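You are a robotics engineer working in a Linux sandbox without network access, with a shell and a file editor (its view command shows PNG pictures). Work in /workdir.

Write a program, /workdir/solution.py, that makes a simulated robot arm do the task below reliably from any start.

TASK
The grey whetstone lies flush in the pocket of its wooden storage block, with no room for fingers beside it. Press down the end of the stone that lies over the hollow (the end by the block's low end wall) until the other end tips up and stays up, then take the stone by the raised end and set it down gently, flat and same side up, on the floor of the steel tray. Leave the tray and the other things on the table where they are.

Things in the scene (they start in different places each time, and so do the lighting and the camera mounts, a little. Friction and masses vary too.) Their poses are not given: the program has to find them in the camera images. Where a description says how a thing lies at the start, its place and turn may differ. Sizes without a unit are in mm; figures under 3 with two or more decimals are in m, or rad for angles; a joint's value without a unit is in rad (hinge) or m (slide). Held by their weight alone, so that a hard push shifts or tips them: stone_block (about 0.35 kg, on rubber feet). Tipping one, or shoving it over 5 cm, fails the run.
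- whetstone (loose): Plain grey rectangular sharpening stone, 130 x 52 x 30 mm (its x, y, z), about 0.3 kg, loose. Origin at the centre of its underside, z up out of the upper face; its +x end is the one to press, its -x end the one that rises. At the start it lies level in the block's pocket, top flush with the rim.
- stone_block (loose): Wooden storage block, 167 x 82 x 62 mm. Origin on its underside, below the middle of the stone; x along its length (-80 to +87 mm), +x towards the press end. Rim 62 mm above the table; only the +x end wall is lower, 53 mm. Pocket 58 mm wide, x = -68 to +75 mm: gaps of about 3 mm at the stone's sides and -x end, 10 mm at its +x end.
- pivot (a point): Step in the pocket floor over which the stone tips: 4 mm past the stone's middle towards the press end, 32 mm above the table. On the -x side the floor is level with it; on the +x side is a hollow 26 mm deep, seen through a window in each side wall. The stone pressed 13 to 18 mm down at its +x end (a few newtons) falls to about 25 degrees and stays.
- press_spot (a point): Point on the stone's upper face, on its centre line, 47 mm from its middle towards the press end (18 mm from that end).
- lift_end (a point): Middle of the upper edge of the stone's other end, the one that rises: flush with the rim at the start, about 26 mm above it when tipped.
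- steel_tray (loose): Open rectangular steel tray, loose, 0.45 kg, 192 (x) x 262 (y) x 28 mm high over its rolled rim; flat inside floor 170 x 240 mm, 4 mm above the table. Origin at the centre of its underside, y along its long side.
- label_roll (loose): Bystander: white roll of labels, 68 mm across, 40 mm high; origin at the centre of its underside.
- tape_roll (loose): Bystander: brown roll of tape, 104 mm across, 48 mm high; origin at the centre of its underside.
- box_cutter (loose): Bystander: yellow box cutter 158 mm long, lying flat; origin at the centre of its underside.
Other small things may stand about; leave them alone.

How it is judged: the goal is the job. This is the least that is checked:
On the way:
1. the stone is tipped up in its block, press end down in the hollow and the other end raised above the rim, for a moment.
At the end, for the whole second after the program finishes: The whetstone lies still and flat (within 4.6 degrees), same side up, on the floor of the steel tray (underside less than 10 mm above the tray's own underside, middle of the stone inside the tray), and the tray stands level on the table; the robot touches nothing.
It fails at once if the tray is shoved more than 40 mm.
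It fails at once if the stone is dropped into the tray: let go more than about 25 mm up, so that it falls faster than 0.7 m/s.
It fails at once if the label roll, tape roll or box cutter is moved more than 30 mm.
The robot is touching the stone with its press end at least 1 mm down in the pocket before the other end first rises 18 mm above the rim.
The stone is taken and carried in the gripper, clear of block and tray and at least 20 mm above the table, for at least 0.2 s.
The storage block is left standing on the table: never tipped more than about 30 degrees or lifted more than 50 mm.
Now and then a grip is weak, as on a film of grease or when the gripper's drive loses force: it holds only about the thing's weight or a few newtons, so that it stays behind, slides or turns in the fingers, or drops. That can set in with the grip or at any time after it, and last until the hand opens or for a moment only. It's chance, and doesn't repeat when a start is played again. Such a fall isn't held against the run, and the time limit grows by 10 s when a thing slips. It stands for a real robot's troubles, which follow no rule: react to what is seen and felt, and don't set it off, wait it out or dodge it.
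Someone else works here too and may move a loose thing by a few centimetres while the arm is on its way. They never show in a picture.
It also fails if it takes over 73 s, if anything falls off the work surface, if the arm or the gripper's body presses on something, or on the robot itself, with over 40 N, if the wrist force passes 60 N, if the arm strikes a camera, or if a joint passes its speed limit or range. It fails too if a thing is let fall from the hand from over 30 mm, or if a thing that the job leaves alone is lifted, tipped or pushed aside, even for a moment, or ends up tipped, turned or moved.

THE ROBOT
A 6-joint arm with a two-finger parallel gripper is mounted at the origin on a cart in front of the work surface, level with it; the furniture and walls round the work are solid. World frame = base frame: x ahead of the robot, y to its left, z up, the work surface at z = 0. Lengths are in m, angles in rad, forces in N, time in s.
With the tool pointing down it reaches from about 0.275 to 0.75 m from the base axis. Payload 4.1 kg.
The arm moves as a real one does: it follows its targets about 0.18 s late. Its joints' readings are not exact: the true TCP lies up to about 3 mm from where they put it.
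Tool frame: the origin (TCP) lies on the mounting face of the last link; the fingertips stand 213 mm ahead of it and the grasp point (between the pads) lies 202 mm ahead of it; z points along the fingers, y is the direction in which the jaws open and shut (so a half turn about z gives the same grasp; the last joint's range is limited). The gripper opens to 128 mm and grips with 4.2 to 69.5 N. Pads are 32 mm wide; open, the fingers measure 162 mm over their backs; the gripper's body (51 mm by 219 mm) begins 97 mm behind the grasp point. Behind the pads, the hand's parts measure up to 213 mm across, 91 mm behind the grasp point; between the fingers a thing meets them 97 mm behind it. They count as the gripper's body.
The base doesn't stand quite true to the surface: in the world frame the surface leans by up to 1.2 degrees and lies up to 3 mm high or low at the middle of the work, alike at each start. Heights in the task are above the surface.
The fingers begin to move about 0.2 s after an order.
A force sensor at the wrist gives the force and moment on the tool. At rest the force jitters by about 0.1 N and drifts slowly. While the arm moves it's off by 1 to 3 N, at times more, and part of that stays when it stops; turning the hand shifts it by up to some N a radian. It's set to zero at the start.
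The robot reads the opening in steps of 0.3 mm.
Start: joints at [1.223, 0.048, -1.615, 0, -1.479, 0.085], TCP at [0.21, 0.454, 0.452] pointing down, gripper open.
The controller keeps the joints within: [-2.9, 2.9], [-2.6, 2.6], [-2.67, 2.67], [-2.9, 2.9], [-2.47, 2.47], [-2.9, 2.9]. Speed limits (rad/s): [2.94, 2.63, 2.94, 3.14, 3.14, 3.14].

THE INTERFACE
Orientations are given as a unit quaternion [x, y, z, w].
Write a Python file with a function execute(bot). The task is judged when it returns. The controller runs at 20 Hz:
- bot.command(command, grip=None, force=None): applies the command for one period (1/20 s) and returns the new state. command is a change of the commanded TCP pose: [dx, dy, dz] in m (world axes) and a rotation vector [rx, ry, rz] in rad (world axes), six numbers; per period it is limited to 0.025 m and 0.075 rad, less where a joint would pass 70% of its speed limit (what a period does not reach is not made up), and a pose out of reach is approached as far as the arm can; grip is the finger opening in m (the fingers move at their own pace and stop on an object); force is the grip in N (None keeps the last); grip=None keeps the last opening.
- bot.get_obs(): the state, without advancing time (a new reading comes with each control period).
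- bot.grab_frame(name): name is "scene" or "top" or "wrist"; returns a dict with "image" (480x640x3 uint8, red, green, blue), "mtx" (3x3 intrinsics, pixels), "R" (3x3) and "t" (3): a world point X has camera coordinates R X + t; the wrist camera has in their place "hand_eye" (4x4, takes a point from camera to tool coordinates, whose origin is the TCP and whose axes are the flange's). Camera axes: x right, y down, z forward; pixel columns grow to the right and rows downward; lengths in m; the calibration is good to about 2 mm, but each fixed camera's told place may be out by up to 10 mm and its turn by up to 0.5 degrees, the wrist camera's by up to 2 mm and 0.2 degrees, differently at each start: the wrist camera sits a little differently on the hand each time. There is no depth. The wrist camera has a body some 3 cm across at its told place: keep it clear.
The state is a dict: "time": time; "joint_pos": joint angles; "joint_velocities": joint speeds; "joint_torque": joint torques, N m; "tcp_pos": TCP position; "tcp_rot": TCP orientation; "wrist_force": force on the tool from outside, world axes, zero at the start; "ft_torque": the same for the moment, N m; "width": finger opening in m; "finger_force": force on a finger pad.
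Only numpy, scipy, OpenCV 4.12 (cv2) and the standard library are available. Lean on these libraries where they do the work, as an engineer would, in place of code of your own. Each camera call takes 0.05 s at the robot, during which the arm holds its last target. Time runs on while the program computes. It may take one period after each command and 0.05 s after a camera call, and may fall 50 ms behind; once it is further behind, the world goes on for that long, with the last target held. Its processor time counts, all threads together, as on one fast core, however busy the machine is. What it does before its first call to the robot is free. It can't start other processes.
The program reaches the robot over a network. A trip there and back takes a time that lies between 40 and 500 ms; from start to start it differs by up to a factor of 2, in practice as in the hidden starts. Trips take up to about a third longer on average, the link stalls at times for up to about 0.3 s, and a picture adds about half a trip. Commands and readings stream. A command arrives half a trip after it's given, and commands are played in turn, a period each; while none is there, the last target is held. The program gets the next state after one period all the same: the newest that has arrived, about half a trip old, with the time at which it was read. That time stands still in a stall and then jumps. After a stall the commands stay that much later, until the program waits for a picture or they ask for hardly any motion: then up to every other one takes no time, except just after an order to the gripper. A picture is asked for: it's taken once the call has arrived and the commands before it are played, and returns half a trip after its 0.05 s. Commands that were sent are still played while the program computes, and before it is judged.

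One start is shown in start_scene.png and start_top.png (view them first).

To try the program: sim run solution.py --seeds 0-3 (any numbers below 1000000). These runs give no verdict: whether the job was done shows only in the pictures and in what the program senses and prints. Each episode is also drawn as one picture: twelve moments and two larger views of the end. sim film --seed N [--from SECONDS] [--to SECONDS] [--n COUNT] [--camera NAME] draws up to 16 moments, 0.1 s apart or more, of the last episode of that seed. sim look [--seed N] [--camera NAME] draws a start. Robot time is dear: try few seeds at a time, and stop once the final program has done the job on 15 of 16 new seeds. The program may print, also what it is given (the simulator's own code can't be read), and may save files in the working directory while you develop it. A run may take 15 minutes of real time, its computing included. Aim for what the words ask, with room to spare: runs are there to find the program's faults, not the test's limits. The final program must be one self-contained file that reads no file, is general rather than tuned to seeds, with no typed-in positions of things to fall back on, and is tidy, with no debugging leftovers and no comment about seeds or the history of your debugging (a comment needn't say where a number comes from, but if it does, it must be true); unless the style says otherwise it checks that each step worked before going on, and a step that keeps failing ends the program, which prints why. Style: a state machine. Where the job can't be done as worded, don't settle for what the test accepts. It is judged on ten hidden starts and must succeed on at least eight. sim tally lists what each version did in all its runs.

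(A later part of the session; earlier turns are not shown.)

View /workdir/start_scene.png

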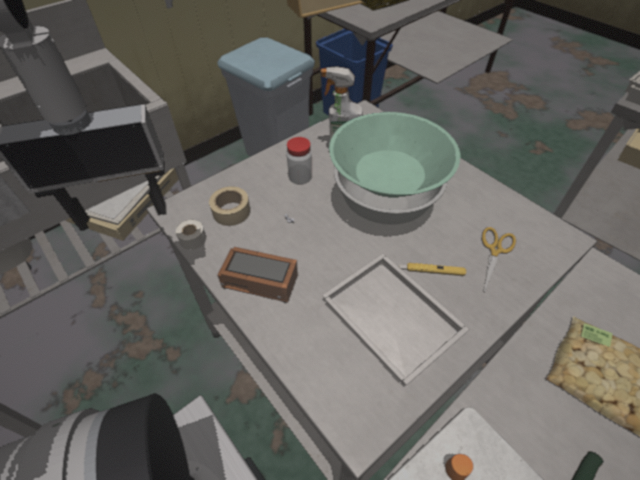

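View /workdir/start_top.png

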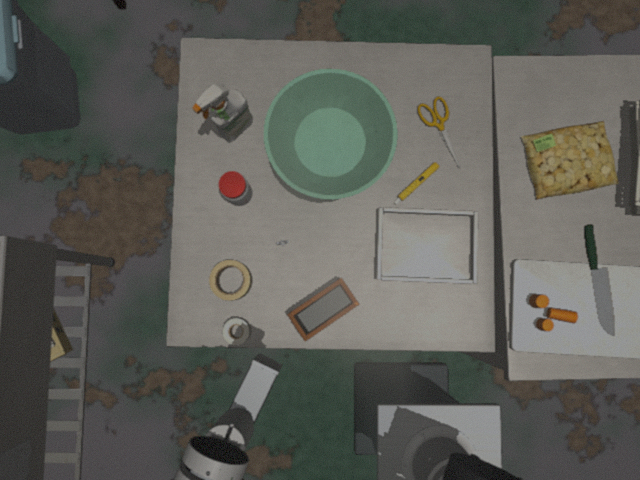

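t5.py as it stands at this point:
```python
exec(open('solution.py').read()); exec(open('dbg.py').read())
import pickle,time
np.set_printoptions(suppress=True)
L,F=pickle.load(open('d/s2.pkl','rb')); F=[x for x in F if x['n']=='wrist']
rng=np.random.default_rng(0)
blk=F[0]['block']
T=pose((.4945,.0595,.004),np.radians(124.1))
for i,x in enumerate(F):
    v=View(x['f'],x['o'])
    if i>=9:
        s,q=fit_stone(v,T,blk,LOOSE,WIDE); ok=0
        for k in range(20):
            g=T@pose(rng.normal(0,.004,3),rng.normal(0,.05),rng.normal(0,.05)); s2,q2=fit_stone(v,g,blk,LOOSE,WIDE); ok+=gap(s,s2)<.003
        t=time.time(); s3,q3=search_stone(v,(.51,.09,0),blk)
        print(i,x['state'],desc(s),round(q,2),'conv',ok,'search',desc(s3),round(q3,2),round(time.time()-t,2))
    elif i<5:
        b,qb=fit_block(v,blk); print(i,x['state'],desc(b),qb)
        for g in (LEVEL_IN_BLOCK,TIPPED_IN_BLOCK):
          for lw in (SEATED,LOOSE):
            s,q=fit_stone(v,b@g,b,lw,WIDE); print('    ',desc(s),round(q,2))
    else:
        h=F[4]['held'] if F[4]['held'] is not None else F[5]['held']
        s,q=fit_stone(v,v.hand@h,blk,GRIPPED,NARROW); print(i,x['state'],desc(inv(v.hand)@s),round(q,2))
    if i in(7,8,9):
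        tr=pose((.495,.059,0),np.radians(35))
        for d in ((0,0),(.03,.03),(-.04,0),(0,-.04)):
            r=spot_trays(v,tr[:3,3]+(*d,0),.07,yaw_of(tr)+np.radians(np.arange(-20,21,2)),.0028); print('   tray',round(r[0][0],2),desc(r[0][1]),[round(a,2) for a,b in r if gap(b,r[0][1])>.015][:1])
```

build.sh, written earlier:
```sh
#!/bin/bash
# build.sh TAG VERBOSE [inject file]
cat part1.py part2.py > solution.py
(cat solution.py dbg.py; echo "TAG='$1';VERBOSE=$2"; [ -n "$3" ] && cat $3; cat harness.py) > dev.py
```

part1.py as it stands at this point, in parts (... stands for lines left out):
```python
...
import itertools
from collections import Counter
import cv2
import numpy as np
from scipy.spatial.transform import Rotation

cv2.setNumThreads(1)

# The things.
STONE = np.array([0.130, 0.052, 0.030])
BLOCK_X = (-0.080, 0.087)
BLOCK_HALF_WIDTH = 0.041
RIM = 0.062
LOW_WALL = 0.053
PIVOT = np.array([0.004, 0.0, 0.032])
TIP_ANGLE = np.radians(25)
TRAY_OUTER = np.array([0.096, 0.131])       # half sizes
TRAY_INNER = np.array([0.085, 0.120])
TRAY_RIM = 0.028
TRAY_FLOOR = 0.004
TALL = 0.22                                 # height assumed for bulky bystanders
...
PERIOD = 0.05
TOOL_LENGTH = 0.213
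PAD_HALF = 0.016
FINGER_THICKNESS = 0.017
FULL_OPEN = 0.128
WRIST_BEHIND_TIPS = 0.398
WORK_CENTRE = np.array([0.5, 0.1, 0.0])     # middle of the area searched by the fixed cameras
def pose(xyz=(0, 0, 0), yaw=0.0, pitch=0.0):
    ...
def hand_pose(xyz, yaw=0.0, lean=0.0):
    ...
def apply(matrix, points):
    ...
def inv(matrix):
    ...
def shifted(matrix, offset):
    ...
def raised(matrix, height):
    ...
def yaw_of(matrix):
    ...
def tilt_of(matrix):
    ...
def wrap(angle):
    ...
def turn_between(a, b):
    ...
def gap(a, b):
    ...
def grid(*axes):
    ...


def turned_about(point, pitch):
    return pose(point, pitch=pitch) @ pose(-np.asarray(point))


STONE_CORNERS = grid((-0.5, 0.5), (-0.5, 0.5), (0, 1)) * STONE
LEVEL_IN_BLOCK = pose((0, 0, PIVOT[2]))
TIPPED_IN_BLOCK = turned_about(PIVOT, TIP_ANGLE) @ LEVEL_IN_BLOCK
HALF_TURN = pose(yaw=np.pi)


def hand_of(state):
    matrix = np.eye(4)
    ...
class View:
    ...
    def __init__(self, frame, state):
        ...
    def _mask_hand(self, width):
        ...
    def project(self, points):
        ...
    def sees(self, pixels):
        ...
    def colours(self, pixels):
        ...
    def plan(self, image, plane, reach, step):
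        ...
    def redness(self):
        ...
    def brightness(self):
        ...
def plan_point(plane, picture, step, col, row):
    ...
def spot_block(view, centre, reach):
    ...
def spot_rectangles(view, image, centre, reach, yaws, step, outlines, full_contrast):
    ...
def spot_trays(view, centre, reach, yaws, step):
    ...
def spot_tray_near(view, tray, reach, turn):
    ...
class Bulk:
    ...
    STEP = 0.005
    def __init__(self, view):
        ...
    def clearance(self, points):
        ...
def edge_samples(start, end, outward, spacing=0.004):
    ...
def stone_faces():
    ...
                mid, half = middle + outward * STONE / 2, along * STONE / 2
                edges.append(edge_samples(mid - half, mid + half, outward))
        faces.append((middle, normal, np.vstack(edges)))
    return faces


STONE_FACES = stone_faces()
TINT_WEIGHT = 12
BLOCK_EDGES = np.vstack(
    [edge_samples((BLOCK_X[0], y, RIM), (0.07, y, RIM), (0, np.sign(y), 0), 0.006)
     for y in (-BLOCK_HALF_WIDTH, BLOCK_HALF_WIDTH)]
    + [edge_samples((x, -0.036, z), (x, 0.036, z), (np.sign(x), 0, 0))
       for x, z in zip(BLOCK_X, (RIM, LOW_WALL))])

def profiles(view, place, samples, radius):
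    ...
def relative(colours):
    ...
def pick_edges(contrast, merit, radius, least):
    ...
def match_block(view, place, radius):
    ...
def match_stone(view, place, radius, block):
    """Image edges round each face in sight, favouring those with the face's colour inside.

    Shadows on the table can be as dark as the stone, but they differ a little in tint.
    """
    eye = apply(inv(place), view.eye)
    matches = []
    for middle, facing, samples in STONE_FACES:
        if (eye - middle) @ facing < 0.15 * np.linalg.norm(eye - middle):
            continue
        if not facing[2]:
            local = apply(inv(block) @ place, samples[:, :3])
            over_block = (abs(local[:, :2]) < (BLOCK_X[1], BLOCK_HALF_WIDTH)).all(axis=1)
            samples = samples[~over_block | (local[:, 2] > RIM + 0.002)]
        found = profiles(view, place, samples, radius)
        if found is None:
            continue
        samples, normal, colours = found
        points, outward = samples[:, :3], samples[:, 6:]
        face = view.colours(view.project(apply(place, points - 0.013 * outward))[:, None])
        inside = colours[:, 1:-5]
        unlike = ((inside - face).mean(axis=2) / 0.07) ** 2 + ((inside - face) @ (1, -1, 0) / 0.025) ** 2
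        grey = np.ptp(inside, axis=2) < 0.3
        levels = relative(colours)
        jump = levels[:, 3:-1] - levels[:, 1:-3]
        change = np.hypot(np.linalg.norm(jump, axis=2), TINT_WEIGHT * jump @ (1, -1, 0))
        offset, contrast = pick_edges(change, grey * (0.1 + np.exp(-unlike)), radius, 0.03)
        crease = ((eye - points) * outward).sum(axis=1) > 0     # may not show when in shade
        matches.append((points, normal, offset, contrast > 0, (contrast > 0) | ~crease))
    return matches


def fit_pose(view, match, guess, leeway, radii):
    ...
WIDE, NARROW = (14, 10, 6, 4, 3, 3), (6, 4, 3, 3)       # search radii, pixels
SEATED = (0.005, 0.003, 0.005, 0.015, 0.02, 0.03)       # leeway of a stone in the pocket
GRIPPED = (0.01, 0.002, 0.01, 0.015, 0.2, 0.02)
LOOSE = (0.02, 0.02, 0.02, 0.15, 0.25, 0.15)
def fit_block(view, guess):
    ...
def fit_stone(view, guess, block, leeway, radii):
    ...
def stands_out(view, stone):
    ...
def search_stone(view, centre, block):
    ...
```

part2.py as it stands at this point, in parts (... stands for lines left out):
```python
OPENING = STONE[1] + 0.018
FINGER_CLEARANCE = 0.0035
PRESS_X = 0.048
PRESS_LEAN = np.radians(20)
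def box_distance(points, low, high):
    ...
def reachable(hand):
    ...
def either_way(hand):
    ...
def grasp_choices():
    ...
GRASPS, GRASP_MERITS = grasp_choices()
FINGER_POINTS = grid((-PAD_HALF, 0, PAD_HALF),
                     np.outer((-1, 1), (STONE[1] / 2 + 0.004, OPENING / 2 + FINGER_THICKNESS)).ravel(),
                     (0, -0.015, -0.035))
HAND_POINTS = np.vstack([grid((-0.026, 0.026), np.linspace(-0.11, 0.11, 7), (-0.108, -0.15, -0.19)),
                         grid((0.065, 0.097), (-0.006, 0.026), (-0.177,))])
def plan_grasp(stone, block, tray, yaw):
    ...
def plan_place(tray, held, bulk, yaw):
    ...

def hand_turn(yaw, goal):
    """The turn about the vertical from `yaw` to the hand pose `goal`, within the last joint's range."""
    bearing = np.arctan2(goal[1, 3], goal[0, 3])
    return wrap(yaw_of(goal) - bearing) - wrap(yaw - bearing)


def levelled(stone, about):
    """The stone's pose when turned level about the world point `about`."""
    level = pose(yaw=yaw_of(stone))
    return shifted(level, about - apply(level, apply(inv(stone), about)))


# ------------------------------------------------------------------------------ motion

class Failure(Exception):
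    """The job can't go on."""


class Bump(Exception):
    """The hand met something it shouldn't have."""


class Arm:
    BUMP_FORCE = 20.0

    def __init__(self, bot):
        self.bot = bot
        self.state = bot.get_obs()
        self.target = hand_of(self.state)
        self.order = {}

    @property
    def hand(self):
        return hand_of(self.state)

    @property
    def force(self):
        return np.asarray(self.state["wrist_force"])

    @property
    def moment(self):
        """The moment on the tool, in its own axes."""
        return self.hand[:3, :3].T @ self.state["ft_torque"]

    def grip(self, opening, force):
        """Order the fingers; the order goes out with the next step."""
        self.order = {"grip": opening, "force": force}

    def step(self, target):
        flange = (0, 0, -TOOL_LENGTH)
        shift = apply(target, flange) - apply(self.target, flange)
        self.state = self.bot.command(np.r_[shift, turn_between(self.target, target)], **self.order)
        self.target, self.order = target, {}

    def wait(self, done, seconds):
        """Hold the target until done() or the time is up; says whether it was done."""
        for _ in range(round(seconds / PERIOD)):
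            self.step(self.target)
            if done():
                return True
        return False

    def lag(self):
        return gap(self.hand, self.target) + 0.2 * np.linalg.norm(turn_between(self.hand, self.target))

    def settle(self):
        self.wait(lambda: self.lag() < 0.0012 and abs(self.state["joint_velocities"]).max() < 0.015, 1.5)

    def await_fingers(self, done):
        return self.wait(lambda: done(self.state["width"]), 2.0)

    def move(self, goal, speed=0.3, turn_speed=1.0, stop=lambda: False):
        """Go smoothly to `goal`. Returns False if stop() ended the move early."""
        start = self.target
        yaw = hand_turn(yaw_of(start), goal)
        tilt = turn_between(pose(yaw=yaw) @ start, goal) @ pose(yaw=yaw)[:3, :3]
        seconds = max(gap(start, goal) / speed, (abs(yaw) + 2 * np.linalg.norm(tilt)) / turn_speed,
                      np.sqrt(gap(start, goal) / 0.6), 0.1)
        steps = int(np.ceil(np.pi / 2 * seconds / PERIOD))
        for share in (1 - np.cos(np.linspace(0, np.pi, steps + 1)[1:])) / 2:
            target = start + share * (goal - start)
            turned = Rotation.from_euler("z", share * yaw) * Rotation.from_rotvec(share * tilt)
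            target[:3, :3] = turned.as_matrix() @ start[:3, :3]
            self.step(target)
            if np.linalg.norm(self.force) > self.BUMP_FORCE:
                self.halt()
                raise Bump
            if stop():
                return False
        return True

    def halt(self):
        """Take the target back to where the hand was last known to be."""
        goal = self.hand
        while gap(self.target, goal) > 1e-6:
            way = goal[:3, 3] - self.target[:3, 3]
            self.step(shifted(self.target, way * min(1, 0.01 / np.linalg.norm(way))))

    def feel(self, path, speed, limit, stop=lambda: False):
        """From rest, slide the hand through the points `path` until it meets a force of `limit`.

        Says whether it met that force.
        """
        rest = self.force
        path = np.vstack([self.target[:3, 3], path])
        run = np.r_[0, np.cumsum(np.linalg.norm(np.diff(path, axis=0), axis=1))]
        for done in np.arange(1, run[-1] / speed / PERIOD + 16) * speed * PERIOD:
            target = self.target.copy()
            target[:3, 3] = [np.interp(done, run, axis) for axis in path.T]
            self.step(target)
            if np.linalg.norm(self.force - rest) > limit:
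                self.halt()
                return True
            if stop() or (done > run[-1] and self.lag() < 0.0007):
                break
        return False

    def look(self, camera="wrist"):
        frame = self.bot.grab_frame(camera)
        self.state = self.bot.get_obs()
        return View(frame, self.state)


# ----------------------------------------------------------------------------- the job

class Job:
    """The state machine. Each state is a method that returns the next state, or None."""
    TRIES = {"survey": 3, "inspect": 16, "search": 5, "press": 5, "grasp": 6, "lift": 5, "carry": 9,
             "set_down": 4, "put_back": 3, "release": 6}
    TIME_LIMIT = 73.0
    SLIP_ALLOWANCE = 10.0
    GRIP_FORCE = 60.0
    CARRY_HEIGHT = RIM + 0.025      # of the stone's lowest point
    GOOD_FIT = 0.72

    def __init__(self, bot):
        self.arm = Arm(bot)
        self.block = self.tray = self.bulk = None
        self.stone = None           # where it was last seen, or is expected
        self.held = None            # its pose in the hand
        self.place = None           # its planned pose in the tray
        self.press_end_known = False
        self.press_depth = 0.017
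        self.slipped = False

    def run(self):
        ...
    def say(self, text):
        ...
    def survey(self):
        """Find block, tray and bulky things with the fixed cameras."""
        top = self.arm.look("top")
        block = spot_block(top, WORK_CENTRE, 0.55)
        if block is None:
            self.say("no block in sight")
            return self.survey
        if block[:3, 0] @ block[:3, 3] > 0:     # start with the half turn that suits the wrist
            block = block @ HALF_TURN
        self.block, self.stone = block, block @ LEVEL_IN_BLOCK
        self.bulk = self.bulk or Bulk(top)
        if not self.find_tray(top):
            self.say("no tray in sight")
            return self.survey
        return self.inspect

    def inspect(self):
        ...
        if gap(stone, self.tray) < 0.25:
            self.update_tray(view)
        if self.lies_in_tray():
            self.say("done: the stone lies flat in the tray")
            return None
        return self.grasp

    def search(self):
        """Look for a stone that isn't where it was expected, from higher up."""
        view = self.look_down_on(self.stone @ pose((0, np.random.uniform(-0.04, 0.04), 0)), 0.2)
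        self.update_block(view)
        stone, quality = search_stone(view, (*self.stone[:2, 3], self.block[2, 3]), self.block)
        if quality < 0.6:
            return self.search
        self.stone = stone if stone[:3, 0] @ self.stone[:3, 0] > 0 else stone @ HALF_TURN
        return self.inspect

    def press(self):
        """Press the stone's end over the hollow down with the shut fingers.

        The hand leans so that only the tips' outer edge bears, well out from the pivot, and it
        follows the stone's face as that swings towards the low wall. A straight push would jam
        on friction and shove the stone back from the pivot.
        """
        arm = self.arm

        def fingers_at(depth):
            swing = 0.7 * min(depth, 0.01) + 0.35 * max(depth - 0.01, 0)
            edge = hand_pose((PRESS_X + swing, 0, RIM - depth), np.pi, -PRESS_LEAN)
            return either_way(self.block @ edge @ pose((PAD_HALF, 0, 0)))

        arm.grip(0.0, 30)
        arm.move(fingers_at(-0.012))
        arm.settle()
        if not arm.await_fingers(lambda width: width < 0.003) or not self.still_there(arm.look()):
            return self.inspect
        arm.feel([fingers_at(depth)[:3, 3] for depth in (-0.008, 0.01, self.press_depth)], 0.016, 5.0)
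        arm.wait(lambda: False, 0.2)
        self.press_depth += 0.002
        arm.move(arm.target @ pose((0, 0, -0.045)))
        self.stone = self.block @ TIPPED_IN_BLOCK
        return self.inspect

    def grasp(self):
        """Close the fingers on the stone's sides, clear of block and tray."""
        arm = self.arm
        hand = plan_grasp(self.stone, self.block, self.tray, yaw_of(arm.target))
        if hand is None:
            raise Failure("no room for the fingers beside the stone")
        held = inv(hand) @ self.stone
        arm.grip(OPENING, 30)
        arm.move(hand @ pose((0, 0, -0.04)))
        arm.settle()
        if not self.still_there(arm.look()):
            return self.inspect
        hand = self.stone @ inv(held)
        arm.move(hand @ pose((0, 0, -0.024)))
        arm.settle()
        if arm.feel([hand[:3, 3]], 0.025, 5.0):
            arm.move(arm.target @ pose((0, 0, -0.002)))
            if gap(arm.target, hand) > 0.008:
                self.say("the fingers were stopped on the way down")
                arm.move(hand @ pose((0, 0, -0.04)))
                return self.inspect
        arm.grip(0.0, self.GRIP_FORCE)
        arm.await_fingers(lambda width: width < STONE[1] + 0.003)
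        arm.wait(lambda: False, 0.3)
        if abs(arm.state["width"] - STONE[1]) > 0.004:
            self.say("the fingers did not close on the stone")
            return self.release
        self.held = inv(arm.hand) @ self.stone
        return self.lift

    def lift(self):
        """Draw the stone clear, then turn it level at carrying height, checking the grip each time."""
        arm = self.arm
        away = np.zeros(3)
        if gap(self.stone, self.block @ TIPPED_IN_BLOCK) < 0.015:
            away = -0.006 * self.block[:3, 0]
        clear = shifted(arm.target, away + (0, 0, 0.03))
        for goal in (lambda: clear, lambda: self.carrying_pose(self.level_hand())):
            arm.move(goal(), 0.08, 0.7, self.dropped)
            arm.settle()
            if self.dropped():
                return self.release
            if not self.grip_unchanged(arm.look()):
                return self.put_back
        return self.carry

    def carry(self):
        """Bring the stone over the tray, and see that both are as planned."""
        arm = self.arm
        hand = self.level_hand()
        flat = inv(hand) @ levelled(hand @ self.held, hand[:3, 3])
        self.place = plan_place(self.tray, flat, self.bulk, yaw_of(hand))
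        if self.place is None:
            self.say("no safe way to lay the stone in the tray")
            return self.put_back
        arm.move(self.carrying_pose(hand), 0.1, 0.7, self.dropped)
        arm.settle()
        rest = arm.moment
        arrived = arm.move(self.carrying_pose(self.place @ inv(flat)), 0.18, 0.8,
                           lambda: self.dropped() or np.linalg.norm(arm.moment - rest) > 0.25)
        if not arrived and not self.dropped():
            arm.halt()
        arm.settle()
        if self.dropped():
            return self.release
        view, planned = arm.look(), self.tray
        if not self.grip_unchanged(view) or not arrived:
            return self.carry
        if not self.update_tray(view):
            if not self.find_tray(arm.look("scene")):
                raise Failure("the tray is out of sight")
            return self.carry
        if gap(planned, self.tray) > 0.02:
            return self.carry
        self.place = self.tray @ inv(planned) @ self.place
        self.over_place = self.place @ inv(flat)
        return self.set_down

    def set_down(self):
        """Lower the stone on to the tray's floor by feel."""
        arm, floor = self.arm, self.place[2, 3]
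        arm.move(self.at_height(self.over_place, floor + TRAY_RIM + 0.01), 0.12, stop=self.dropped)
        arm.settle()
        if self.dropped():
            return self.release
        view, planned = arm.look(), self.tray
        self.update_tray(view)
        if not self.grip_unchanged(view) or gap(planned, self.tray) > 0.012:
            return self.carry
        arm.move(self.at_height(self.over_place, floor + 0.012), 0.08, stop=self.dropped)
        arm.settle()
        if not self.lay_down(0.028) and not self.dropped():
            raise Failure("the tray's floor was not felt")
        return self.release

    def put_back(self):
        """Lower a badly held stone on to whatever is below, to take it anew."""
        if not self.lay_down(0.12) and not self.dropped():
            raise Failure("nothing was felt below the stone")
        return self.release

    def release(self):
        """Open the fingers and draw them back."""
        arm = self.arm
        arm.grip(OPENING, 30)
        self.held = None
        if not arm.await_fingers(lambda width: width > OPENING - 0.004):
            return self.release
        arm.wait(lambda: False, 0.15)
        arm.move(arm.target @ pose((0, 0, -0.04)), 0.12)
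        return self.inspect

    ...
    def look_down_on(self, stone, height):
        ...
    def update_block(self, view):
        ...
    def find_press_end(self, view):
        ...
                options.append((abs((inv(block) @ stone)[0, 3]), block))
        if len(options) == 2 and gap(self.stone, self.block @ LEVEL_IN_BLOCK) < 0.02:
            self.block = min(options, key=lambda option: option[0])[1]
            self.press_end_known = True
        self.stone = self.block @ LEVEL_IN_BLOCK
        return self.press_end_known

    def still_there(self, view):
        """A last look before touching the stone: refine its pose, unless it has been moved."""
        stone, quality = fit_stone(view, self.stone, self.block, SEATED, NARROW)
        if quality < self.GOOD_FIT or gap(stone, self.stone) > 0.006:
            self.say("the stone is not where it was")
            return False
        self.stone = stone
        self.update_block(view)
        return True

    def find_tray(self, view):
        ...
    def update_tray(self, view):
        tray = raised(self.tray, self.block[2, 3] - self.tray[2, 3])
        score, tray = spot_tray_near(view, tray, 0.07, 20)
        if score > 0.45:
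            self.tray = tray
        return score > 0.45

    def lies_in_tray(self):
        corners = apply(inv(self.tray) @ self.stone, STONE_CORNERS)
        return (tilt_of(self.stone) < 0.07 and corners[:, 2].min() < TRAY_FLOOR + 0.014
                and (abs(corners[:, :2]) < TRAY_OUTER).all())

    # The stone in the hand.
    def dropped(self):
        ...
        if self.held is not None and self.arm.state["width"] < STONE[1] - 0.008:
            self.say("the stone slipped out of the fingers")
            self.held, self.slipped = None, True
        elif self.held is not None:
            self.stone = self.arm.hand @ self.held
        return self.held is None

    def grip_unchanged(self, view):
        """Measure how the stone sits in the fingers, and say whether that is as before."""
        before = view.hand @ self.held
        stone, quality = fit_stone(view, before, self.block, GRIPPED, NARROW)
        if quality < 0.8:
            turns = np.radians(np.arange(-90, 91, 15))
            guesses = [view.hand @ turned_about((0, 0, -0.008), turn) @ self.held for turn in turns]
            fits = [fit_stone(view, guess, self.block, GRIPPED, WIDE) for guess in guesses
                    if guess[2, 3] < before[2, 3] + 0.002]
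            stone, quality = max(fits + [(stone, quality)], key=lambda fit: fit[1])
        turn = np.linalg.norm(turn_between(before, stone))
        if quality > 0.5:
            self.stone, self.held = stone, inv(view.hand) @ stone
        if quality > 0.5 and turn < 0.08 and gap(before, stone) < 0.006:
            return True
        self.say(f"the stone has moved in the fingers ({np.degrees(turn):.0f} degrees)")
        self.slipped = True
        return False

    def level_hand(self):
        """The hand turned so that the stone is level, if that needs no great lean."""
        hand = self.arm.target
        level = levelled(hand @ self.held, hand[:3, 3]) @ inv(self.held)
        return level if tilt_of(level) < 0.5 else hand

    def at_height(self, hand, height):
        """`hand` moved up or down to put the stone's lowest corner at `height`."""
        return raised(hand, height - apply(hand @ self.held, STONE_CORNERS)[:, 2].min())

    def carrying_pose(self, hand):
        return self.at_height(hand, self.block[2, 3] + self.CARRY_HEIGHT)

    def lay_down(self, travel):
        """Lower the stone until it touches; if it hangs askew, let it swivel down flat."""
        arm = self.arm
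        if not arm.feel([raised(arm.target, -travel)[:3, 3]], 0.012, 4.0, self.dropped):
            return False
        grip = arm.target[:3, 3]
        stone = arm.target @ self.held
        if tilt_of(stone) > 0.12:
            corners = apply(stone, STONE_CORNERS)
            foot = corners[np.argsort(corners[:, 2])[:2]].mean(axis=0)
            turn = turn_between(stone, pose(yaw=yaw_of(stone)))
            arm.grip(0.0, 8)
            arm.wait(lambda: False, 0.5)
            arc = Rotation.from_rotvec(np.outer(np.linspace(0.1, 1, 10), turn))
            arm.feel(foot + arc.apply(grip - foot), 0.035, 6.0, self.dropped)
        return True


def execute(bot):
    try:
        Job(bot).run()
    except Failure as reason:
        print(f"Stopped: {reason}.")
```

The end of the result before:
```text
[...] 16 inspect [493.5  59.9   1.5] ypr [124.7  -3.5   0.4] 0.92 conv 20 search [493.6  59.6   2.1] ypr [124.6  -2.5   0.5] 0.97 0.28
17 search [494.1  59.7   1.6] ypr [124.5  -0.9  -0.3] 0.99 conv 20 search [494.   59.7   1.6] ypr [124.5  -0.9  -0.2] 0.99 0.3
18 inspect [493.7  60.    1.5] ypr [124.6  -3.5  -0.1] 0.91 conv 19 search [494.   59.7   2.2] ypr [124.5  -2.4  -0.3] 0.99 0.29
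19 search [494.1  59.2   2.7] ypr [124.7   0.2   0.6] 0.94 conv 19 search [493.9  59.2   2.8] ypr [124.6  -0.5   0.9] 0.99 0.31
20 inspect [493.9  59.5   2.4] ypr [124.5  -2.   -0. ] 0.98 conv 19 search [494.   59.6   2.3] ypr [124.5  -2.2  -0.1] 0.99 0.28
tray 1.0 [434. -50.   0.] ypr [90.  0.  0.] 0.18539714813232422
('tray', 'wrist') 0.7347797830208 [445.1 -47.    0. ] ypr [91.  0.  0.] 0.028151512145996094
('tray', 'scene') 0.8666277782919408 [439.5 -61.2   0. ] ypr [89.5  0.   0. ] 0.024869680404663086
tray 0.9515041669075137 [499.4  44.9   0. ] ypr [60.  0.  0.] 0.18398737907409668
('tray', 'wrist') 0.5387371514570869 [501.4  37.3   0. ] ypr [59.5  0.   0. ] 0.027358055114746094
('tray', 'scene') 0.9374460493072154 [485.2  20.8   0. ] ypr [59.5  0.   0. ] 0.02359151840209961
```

```bash
cd /workdir; python3 - <<'E'
s=open('part1.py').read()
s=s.replace("""        change = np.hypot(np.linalg.norm(jump, axis=2), TINT_WEIGHT * jump @ (1, -1, 0))
""","""        gain = TINT_WEIGHT / (1 + (np.ptp(colours @ (1, -1, 0), axis=1, keepdims=True) / 0.08) ** 2)
        change = np.hypot(np.linalg.norm(jump, axis=2), gain * (jump @ (1, -1, 0)))
""").replace("TINT_WEIGHT = 12","TINT_WEIGHT = 14        # of faint changes of tint against changes of brightness")
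open('part1.py','w').write(s)

s=open('part2.py').read()
def rep(a,b):
    global s
    assert a in s,a
    s=s.replace(a,b)
def between(a,b,new):
    global s
    i=s.index(a); j=s.index(b,i); s=s[:i]+new+s[j:]
between('    def halt(self):','    def look(self','''    def halt(self):
        """Take the target back to where the hand was last known to be."""
        goal = self.hand
        while gap(self.target, goal) > 1e-6:
            way = goal[:3, 3] - self.target[:3, 3]
            self.step(shifted(self.target, way * min(1, 0.01 / np.linalg.norm(way))))

    def feel(self, path, limit, stop=lambda: False, lead=0.0025):
        """Slide the hand through the points `path`; says whether a force of `limit` stopped it.

        The target never runs more than `lead` ahead of the newest reading, which bounds the
        force on a hard contact however late the readings come.
        """
        rest = self.force
        path = np.vstack([self.target[:3, 3], path])
        run = np.r_[0, np.cumsum(np.linalg.norm(np.diff(path, axis=0), axis=1))]

        def point(done):
            return np.array([np.interp(done, run, axis) for axis in path.T])

        done, heading = 0.0, np.zeros(3)
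        for _ in range(round((3 + run[-1] / lead) / PERIOD)):
            ahead = (self.target[:3, 3] - self.hand[:3, 3]) @ heading
            if stop() or (done >= run[-1] and ahead < 0.0005):
                break
            done = min(done + np.clip(lead - ahead, 0, lead / 4), run[-1])
            way = point(done) - self.target[:3, 3]
            if np.linalg.norm(way) > 1e-6:
                heading = way / np.linalg.norm(way)
            self.step(shifted(self.target, way))
            if np.linalg.norm(self.force - rest) > limit:
                self.halt()
                return True
        return False

''')
rep('''def levelled(''','''def free_fall(stone, block, tray):
    """How far the stone can be lowered before it meets the block, the tray or the table."""
    points = apply(stone, grid(np.linspace(-0.065, 0.065, 27), (-0.024, -0.012, 0, 0.012, 0.024), (0,)))
    x, y, _ = apply(inv(block), points).T
    over_block = (x > BLOCK_X[0] - 0.003) & (x < BLOCK_X[1] + 0.003) & (abs(y) < BLOCK_HALF_WIDTH + 0.003)
    over_pocket = (x > POCKET_X[0]) & (x < POCKET_X[1]) & (abs(y) < POCKET_HALF_WIDTH)
    by_tray = abs(apply(inv(tray), points)[:, :2])
    heights = np.select(
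        [over_pocket & (x > PIVOT[0] + 0.003), over_pocket, over_block,
         (by_tray < TRAY_INNER - 0.006).all(axis=1), (by_tray < TRAY_OUTER + 0.006).all(axis=1)],
        [HOLLOW_FLOOR, PIVOT[2], RIM, TRAY_FLOOR, TRAY_RIM])
    return (points[:, 2] - block[2, 3] - heights).min()


def levelled(''')
rep('''        self.press_end_known = False
        self.press_depth = 0.017
''','''        self.scene_tray = None      # the tray as the scene camera, with its own errors, puts it
        self.taken_at = None        # the hand's pose when it closed
        self.press_end_known = False
        self.press_depth = 0.015
''')
between('        if not self.find_tray(top):','    def search(self)','''        if not self.find_tray(top, self.arm.look("scene")):
            self.say("no tray in sight")
            return self.survey
        return self.inspect

    def inspect(self):
        """Look at the stone from close above and choose what to do with it."""
        view = self.look_down_on(self.stone, 0.135)
        block_seen = self.update_block(view)
        if not self.press_end_known and not (block_seen and self.find_press_end(view)):
            return self.inspect if block_seen else self.survey
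        stone, quality = self.best_stone(view, block_seen)
        if quality < self.GOOD_FIT:
            return self.search
        expected, self.stone = self.stone, stone
        if gap(expected, stone) > 0.025:
            return self.inspect
        in_block = inv(self.block) @ stone
        if gap(in_block, LEVEL_IN_BLOCK) < 0.012 and tilt_of(in_block) < 0.33:
            return self.press
        if gap(in_block, TIPPED_IN_BLOCK) > 0.012:
            self.update_tray(view)
        if self.lies_in_tray():
            self.say("done: the stone lies flat in the tray")
            return None
        return self.grasp

''')
rep('''        arm.feel([fingers_at(depth)[:3, 3] for depth in (-0.008, 0.01, self.press_depth)], 0.016, 5.0)
        arm.wait(lambda: False, 0.2)
        self.press_depth += 0.002
''','''        if not arm.feel([fingers_at(0.01)[:3, 3]], 6.0, lead=0.004):
            arm.feel([fingers_at(self.press_depth)[:3, 3]], 3.0)
        arm.pause(0.2)
        self.press_depth = min(self.press_depth + 0.003, 0.022)
''')
rep('''    def lag(self):''','''    def pause(self, seconds):
        self.wait(lambda: False, seconds)

    def lag(self):''')
between('        hand = self.stone @ inv(held)\n','        arm.grip(0.0, self.GRIP_FORCE)','''        arm.move(hand @ pose((0, 0, -0.009)), 0.06)
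        if arm.feel([hand[:3, 3]], 4.0):
            arm.move(arm.target @ pose((0, 0, -0.002)))
        arm.settle()
''')
rep("        held = inv(hand) @ self.stone\n        arm.grip(OPENING","        arm.grip(OPENING")
rep("arm.wait(lambda: False, 0.3)","arm.pause(0.3)")
rep("arm.wait(lambda: False, 0.15)","arm.pause(0.15)")
rep("        self.held = inv(arm.hand) @ self.stone\n","        self.held, self.taken_at = inv(arm.hand) @ self.stone, arm.target\n")
between('    def lift(self):','    def release(self)','''    def lift(self):
        """Draw the stone a little way up, away from the low wall, and check the grip."""
        arm = self.arm
        in_pocket = gap(self.stone, self.block @ TIPPED_IN_BLOCK) < 0.015
        away = -0.006 * self.block[:3, 0] * in_pocket
        arm.move(shifted(arm.target, away + (0, 0, 0.03)), 0.08, stop=self.dropped)
        arm.settle()
        if self.dropped():
            return self.release
        if self.slip_in_fingers(arm.look()) > 0.14:
            arm.move(shifted(arm.target, -away))
            return self.put_back
        return self.level

    def level(self):
        """Turn the stone level at carrying height, and check the grip."""
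        arm = self.arm
        arm.move(self.carrying_pose(self.level_hand()), 0.08, 0.7, self.dropped)
        arm.settle()
        if self.dropped():
            return self.release
        return self.put_back if self.slip_in_fingers(arm.look()) > 0.3 else self.carry

    def carry(self):
        """Bring the stone over the tray, and see that both are as planned."""
        arm = self.arm
        hand = self.level_hand()
        flat = inv(hand) @ levelled(hand @ self.held, hand[:3, 3])
        place = plan_place(self.tray, flat, self.bulk, yaw_of(hand))
        if place is None:
            self.say("no safe way to lay the stone in the tray")
            return self.put_back
        self.over_place = place @ inv(flat)
        if gap(self.carrying_pose(hand), arm.target) > 0.008:
            arm.move(self.carrying_pose(hand), 0.1, 0.7, self.dropped)
            arm.settle()
        rest = arm.moment
        arrived = not self.dropped() and arm.move(
            self.carrying_pose(self.over_place), 0.18, 0.8,
            lambda: self.dropped() or np.linalg.norm(arm.moment - rest) > 0.25)
        if not arrived:
            arm.halt()
        arm.settle()
        return self.set_down if arrived and self.as_planned() else self.carry_on()

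    def set_down(self):
        """Lower the stone to just above the tray's rim, look once more, and lay it on the floor."""
        arm = self.arm
        arm.move(self.at_height(arm.target, self.tray[2, 3] + TRAY_RIM + 0.015), 0.12, stop=self.dropped)
        arm.settle()
        if not self.as_planned():
            return self.carry_on()
        self.lay_down()
        return self.release

    def put_back(self):
        """Lower a badly held stone on to whatever is below, to take it anew."""
        self.lay_down()
        return self.release

''')
rep('"carry": 9,','"level": 5, "carry": 9,')
rep("        self.place = None           # its planned pose in the tray\n","")
rep("        self.taken_at = None        # the hand's pose when it closed\n","")
rep("self.held, self.taken_at = inv(arm.hand) @ self.stone, arm.target","self.held = inv(arm.hand) @ self.stone")
s=s.replace("self.over_place","over_place")
between('    def still_there(','    def lies_in_tray','''    def best_stone(self, view, block_seen):
        """Fit the stone, favouring the ways it can lie at rest: (pose, quality)."""
        flat = pose((*self.stone[:2, 3], self.block[2, 3] + TRAY_FLOOR / 2), yaw_of(self.stone))
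        guesses = [flat] if self.stone[2, 3] - flat[2, 3] < 0.015 else []
        if block_seen:
            guesses += [self.block @ LEVEL_IN_BLOCK, self.block @ TIPPED_IN_BLOCK]
        fits = [fit_stone(view, guess, self.block, SEATED, WIDE) for guess in guesses]
        loose, quality = fit_stone(view, self.stone, self.block, LOOSE, WIDE)
        fits.append((loose, quality - 0.08))
        return max(fits, key=lambda fit: fit[1] * min(1, 0.4 + stands_out(view, fit[0])))

    def still_there(self, view):
        """A last look before touching the stone, in case it has been moved."""
        stone, quality = fit_stone(view, self.stone, self.block, SEATED, NARROW)
        if quality > 0.6 and np.linalg.norm((stone - self.stone)[:2, 3]) < 0.005:
            return True
        self.say("the stone is not where it was")
        return False

    def find_tray(self, top, scene):
        """Search the top picture for the tray, and cross-check with the scene picture."""
        distinct = []
        for score, tray in spot_trays(top, WORK_CENTRE, 0.35, np.radians(np.arange(0, 180, 3)), 0.003):
            if all(gap(tray, other) > 0.04 for _, other in distinct):
                distinct.append((score, tray))
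        pairs = [(first, spot_tray_near(scene, first[1], 0.04, 4.5)) for first in distinct[:3]]
        (score, tray), (check, self.scene_tray) = max(pairs, key=lambda pair: pair[0][0] * pair[1][0])
        self.tray = shifted(tray, (self.scene_tray - tray)[:3, 3] / 2)
        return score * check > 0.45

    def update_tray(self, wrist):
        """Follow the tray with the scene camera, and refine its pose with the wrist picture."""
        scene = self.arm.look("scene")
        self.tray = raised(self.tray, self.block[2, 3] - self.tray[2, 3])
        options = []
        for reach, turn, bonus in ((0.006, 0, 0.08), (0.08, 21, 0.0)):
            score, seen = spot_tray_near(scene, self.scene_tray, reach, turn)
            seen = self.scene_tray if bonus else seen
            tray = seen @ inv(self.scene_tray) @ self.tray
            check, refined = spot_tray_near(wrist, tray, 0.018, 3)
            options.append((score + check + bonus, seen, refined if check > 0.45 else tray))
        _, self.scene_tray, self.tray = max(options, key=lambda option: option[0])

''')
between('    def grip_unchanged(','    def level_hand(','''    def slip_in_fingers(self, view):
        """Measure how the stone sits in the fingers. Returns its slip, as an angle."""
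        before = view.hand @ self.held
        stone, quality = fit_stone(view, before, self.block, GRIPPED, NARROW)
        if quality < 0.75:
            turns = np.radians(np.arange(-90, 91, 10))
            guesses = [view.hand @ turned_about((0, 0, -0.008), turn) @ self.held for turn in turns]
            fits = [fit_stone(view, guess, self.block, GRIPPED, WIDE) for guess in guesses
                    if apply(guess, STONE_MIDDLE)[2] < apply(before, STONE_MIDDLE)[2] + 0.002]
            stone, quality = max(fits + [(stone, quality + 0.1)], key=lambda fit: fit[1])
        if quality < 0.5:
            self.say("the stone can't be made out in the fingers")
            return np.inf
        held = inv(view.hand) @ stone
        slip = max(np.linalg.norm(turn_between(before, stone)), gap(inv(held), inv(self.held)) / 0.05)
        if slip > self.SMALL_SLIP:
            self.say(f"the stone has slipped in the fingers, and tilts {np.degrees(tilt_of(stone)):.0f} degrees")
            self.stone, self.held, self.slipped = stone, held, True
        return slip

    def as_planned(self):
        """Whether the stone is held as before, with room below it in the tray."""
        if self.dropped():
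            return False
        view = self.arm.look()
        slip, planned = self.slip_in_fingers(view), self.tray
        self.update_tray(view)
        points = np.vstack([apply(self.stone, STONE_CORNERS), apply(view.hand, FINGER_POINTS)])
        room = (TRAY_INNER - abs(apply(inv(self.tray), points)[:, :2])).min()
        if room < 0.01 or (room < 0.02 and gap(planned, self.tray) > 0.008):
            self.say("the tray is not where it was thought to be")
            return False
        return not self.SMALL_SLIP < slip < np.inf

    def carry_on(self):
        """The state after a hitch on the way to the tray."""
        if self.dropped():
            return self.release
        self.slip_in_fingers(self.arm.look())
        return self.carry

''')
rep("    GOOD_FIT = 0.72\n","    GOOD_FIT = 0.65\n    SMALL_SLIP = 0.1\n")
between('    def lay_down(','def execute','''    def lay_down(self):
        """Lower the stone until it touches; if it hangs askew, let it swivel down flat."""
        arm = self.arm
        clear = free_fall(arm.target @ self.held, self.block, self.tray) - 0.01
        if clear > 0:
            arm.move(raised(arm.target, -clear), 0.06, stop=self.dropped)
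        arm.settle()
        touched = arm.feel([raised(arm.target, -0.04)[:3, 3]], 3.5, self.dropped)
        if self.dropped():
            return
        if not touched:
            raise Failure("nothing was felt below the stone")
        grip, stone = arm.target[:3, 3], arm.target @ self.held
        if tilt_of(stone) > 0.12:
            corners = apply(stone, STONE_CORNERS)
            foot = corners[np.argsort(corners[:, 2])[:2]].mean(axis=0)
            turn = turn_between(stone, pose(yaw=yaw_of(stone)))
            arm.grip(0.0, 8)
            arm.pause(0.5)
            arc = Rotation.from_rotvec(np.outer(np.linspace(0.1, 1, 10), turn))
            arm.feel(foot + arc.apply(grip - foot), 5.0, self.dropped, lead=0.008)
            if self.held is not None:
                self.stone = shifted(levelled(stone, foot), (0, 0, 0))


''')
s=s.replace("shifted(levelled(stone, foot), (0, 0, 0))","levelled(stone, foot)")
open('part2.py','w').write(s)
s=open('part1.py').read()
rep("RIM = 0.062\n","POCKET_X = (-0.068, 0.075)\nPOCKET_HALF_WIDTH = 0.029\nHOLLOW_FLOOR = 0.006\nRIM = 0.062\n")
rep("LEVEL_IN_BLOCK = pose","STONE_MIDDLE = (0, 0, STONE[2] / 2)\nLEVEL_IN_BLOCK = pose")
open('part1.py','w').write(s)
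E
./build.sh a 1; python3 t5.py | grep -v tray;  sim run dev.py --seeds 15
```

```text
0 inspect [522.3 337.1  -1.2] ypr [128.8  -1.3   0. ] 1.0
     [522.3 336.8  31.8] ypr [128.3  -1.6  -0. ] 1.0
     [522.4 337.   31.6] ypr [128.2  -2.   -0.4] 1.0
     [520.8 338.5  38.1] ypr [126.8  22.4  -1. ] 0.56
     [517.5 339.7  25.4] ypr [130.4  16.1   2.9] 0.61
1 press [522.6 335.7  -2.3] ypr [128.9  -0.3   0. ] 1.0
     [522.3 335.5  30. ] ypr [128.6  -0.3  -0. ] 1.0
     [522.4 335.6  30.2] ypr [128.6  -0.5  -0.3] 1.0
     [519.7 338.4  28.6] ypr [130.4  24.9   0.7] 0.49
     [512.6 348.2  25.4] ypr [128.9   6.9  -1.1] 0.74
2 inspect [522.3 337.3  -0.9] ypr [128.9  -1.3   0. ] 1.0
     [525.9 333.9  29.9] ypr [129.5  -1.2   0.1] 0.37
     [525.7 334.1  36.7] ypr [127.8  19.7  -1.7] 0.71
     [522.  337.2  31.1] ypr [128.3  25.   -0.2] 0.83
     [522.3 337.   32. ] ypr [128.2  25.3  -0.3] 0.79
3 search [522.3 337.2  -1.6] ypr [128.8  -1.1  -0.1] 1.0
     [524.  334.6  29.3] ypr [128.9  -1.1  -0.1] 0.49
     [521.5 336.8  29.1] ypr [128.8  25.    0.6] 0.93
     [521.7 337.   29.3] ypr [128.8  24.9   0.1] 0.94
     [521.6 336.7  29.5] ypr [128.8  25.1   0.5] 0.95
4 inspect [522.2 337.1  -1.2] ypr [128.9  -1.2   0.1] 1.0
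     [525.6 333.9  29.5] ypr [129.9  -1.1   0.1] 0.4
     [525.5 333.9  36.5] ypr [127.9  19.7  -1.6] 0.71
     [521.9 337.   30.9] ypr [128.3  25.   -0.2] 0.84
     [522.3 336.9  31.9] ypr [128.2  25.4  -0.6] 0.83
5 grasp [-48.8  -2.1  31.1] ypr [-179.9   -6.2 -179.9] 0.51
6 lift [-46.6   0.5  26.3] ypr [-179.6   -6.8 -179.9] 0.96
7 lift [-46.4   0.5  27.2] ypr [-179.6   -7.7 -179.9] 0.9
8 carry [-46.5   0.6  26.1] ypr [-179.6   -7.3 -179.9] 0.86
9 set_down [495.5  57.   40.7] ypr [124.2 -11.3  -0.8] 0.49 conv 3 search [493.   59.6  39.4] ypr [124.2  -0.3   0.9] 0.27 0.31
10 inspect [493.9  59.2   3.2] ypr [124.4  -1.1   0.1] 0.93 conv 20 search [493.9  59.4   2.8] ypr [124.5  -1.7  -0.1] 0.98 0.28
11 grasp [491.3  56.4   5.6] ypr [123.9   1.5   6.5] 0.94 conv 14 search [491.   56.2   6. ] ypr [123.9   1.5   7.2] 0.96 0.26
12 inspect [493.9  59.4   2.6] ypr [124.5  -2.    0.2] 0.94 conv 20 search [493.9  59.4   2.5] ypr [124.5  -2.2   0.2] 0.97 0.28
13 search [494.3  60.    2. ] ypr [124.5  -1.4  -0.3] 0.98 conv 20 search [494.2  60.    1.8] ypr [124.5  -1.3  -0.1] 0.98 0.3
14 inspect [493.9  60.3   1.2] ypr [124.6  -3.7  -0.6] 0.91 conv 20 search [494.4  59.7   2.4] ypr [124.5  -1.7  -0.8] 0.98 0.29
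15 search [493.8  60.7   0.6] ypr [124.5  -3.6  -0.7] 1.0 conv 20 search [493.8  60.7   0.6] ypr [124.5  -3.6  -0.6] 1.0 0.29
16 inspect [493.5  59.8   1.6] ypr [124.6  -3.2   0.4] 0.92 conv 20 search [493.8  59.5   2.2] ypr [124.6  -2.3   0.2] 0.98 0.28
17 search [494.   59.7   1.5] ypr [124.5  -0.7  -0.2] 0.99 conv 20 search [493.7  59.9   1.1] ypr [124.5  -1.7   0.2] 1.0 0.3
18 inspect [493.7  59.9   1.6] ypr [124.6  -3.2  -0.1] 0.92 conv 19 search [494.3  59.5   2.7] ypr [124.5  -1.6  -0.6] 0.99 0.28
19 search [494.3  59.1   3.3] ypr [124.6  -0.2   0.3] 0.98 conv 19 search [493.9  59.3   2.6] ypr [124.6  -1.1   0.6] 0.99 0.31
20 inspect [493.9  59.6   2.2] ypr [124.5  -2.3  -0. ] 0.99 conv 19 search [493.9  59.6   2.2] ypr [124.5  -2.4  -0. ] 0.99 0.29
seed 15: ran (41.75 s, 0.53 s of it while the program computed)
  peaks (forces smoothed over 0.04 s; joint_speed as a share of its limit): {'wrist_N': 8.51, 'joint_speed': 0.44}
  printed:
      0.0 s  survey
              spot_tray_near [485.4  20.7   0. ] ypr [60.  0.  0.] 1.0
              spot_tray_near [ 357.3 -107.5    0. ] ypr [51.  0.  0.] 0.51
              spot_tray_near [159.7 133.4   0. ] ypr [123.   0.   0.] 0.48
      0.5 s  inspect
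              fit_block [410.6 408.8   5.5] ypr [-57.4  -1.7   0. ] 0.72
              fit_block [410.6 408.8   5.5] ypr [-57.4  -1.7   0. ] 0.72
              fit_block [411.1 408.3   5. ] ypr [-57.3  -2.5   0. ] 0.78
              fit_stone [414.1 405.5  33.8] ypr [-57.2  -1.9  -0.1] 1.0
              fit_block [413.5 405.2   2. ] ypr [123.   1.   0.] 1.0
              fit_stone [414.  405.7  34.1] ypr [122.8   1.1   0.1] 1.0
              fit_stone [414.  405.7  34.1] ypr [122.8   1.1   0.1] 1.0
              fit_stone [416.4 401.5  40.9] ypr [121.   25.4  -1. ] 0.64
              fit_stone [413.9 405.6  34.1] ypr [122.8   1.2   0.4] 1.0
      3.3 s  press
              fit_stone [417.  406.7  31.7] ypr [122.7   0.8   0.2] 1.0
     15.3 s  inspect
              fit_block [415.5 408.1   2.3] ypr [123.   -0.9   0.1] 1.0
              fit_stone [418.1 405.7  39.3] ypr [121.6  -0.9   0. ] 0.49
              fit_stone [414.6 410.9  35. ] ypr [122.9  22.3   0.2] 0.96
              fit_stone [414.4 411.1  34. ] ypr [122.9  21.9   0.2] 0.93
     17.4 s  grasp
              fit_stone [413.8 411.1  34.6] ypr [122.9  22.4   0.2] 0.89
     22.8 s  lift
              fit_stone [417.8 408.4  63.5] ypr [123.   21.9   0.4] 0.94
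     24.3 s  level
              fit_stone [411.4 418.1  89.1] ypr [123.1  -0.1   0.1] 0.95
     26.7 s  carry
              fit_stone [491.9  45.6  89.1] ypr [140.   -0.3   0.2] 0.99
              spot_tray_near [486.8  23.1   0. ] ypr [60.  0.  0.] 0.83
              spot_tray_near [498.6  32.4   2.3] ypr [60.  0.  0.] 0.55
              spot_tray_near [486.8  23.1   0. ] ypr [60.  0.  0.] 0.83
              spot_tray_near [498.6  32.4   2.3] ypr [60.  0.  0.] 0.55
     31.2 s  set_down
              fit_stone [492.3  45.3  45.6] ypr [140.   -0.3   0.2] 0.99
              spot_tray_near [485.4  20.7   0. ] ypr [60.  0.  0.] 0.84
              spot_tray_near [498.6  32.4   2.3] ypr [60.  0.  0.] 0.54
              spot_tray_near [485.4  20.7   0. ] ypr [58.5  0.   0. ] 0.84
              spot_tray_near [498.9  32.1   2.3] ypr [60.  0.  0.] 0.53
     36.2 s  release
     37.6 s  inspect
              fit_block [415.5 408.1   2.3] ypr [123.   -0.9   0.1] 0.0
              fit_stone [491.4  46.    2.3] ypr [139.7  -0.1   0. ] 0.74
              fit_stone [489.1  48.5  -1.1] ypr [140.2  -9.8   0.1] 0.73
              spot_tray_near [485.4  20.7   0. ] ypr [60.  0.  0.] 0.93
              spot_tray_near [501.4  37.3   2.3] ypr [60.  0.  0.] 0.65
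              spot_tray_near [485.4  20.7   0. ] ypr [58.5  0.   0. ] 0.94
              spot_tray_near [501.6  37.    2.3] ypr [61.5  0.   0. ] 0.65
     40.3 s  done: the stone lies flat in the tray
     40.3 s  end
    saved 30394_a
seed 15 drawn, picture: /workdir/pics/film_8_15.png
1 run
```

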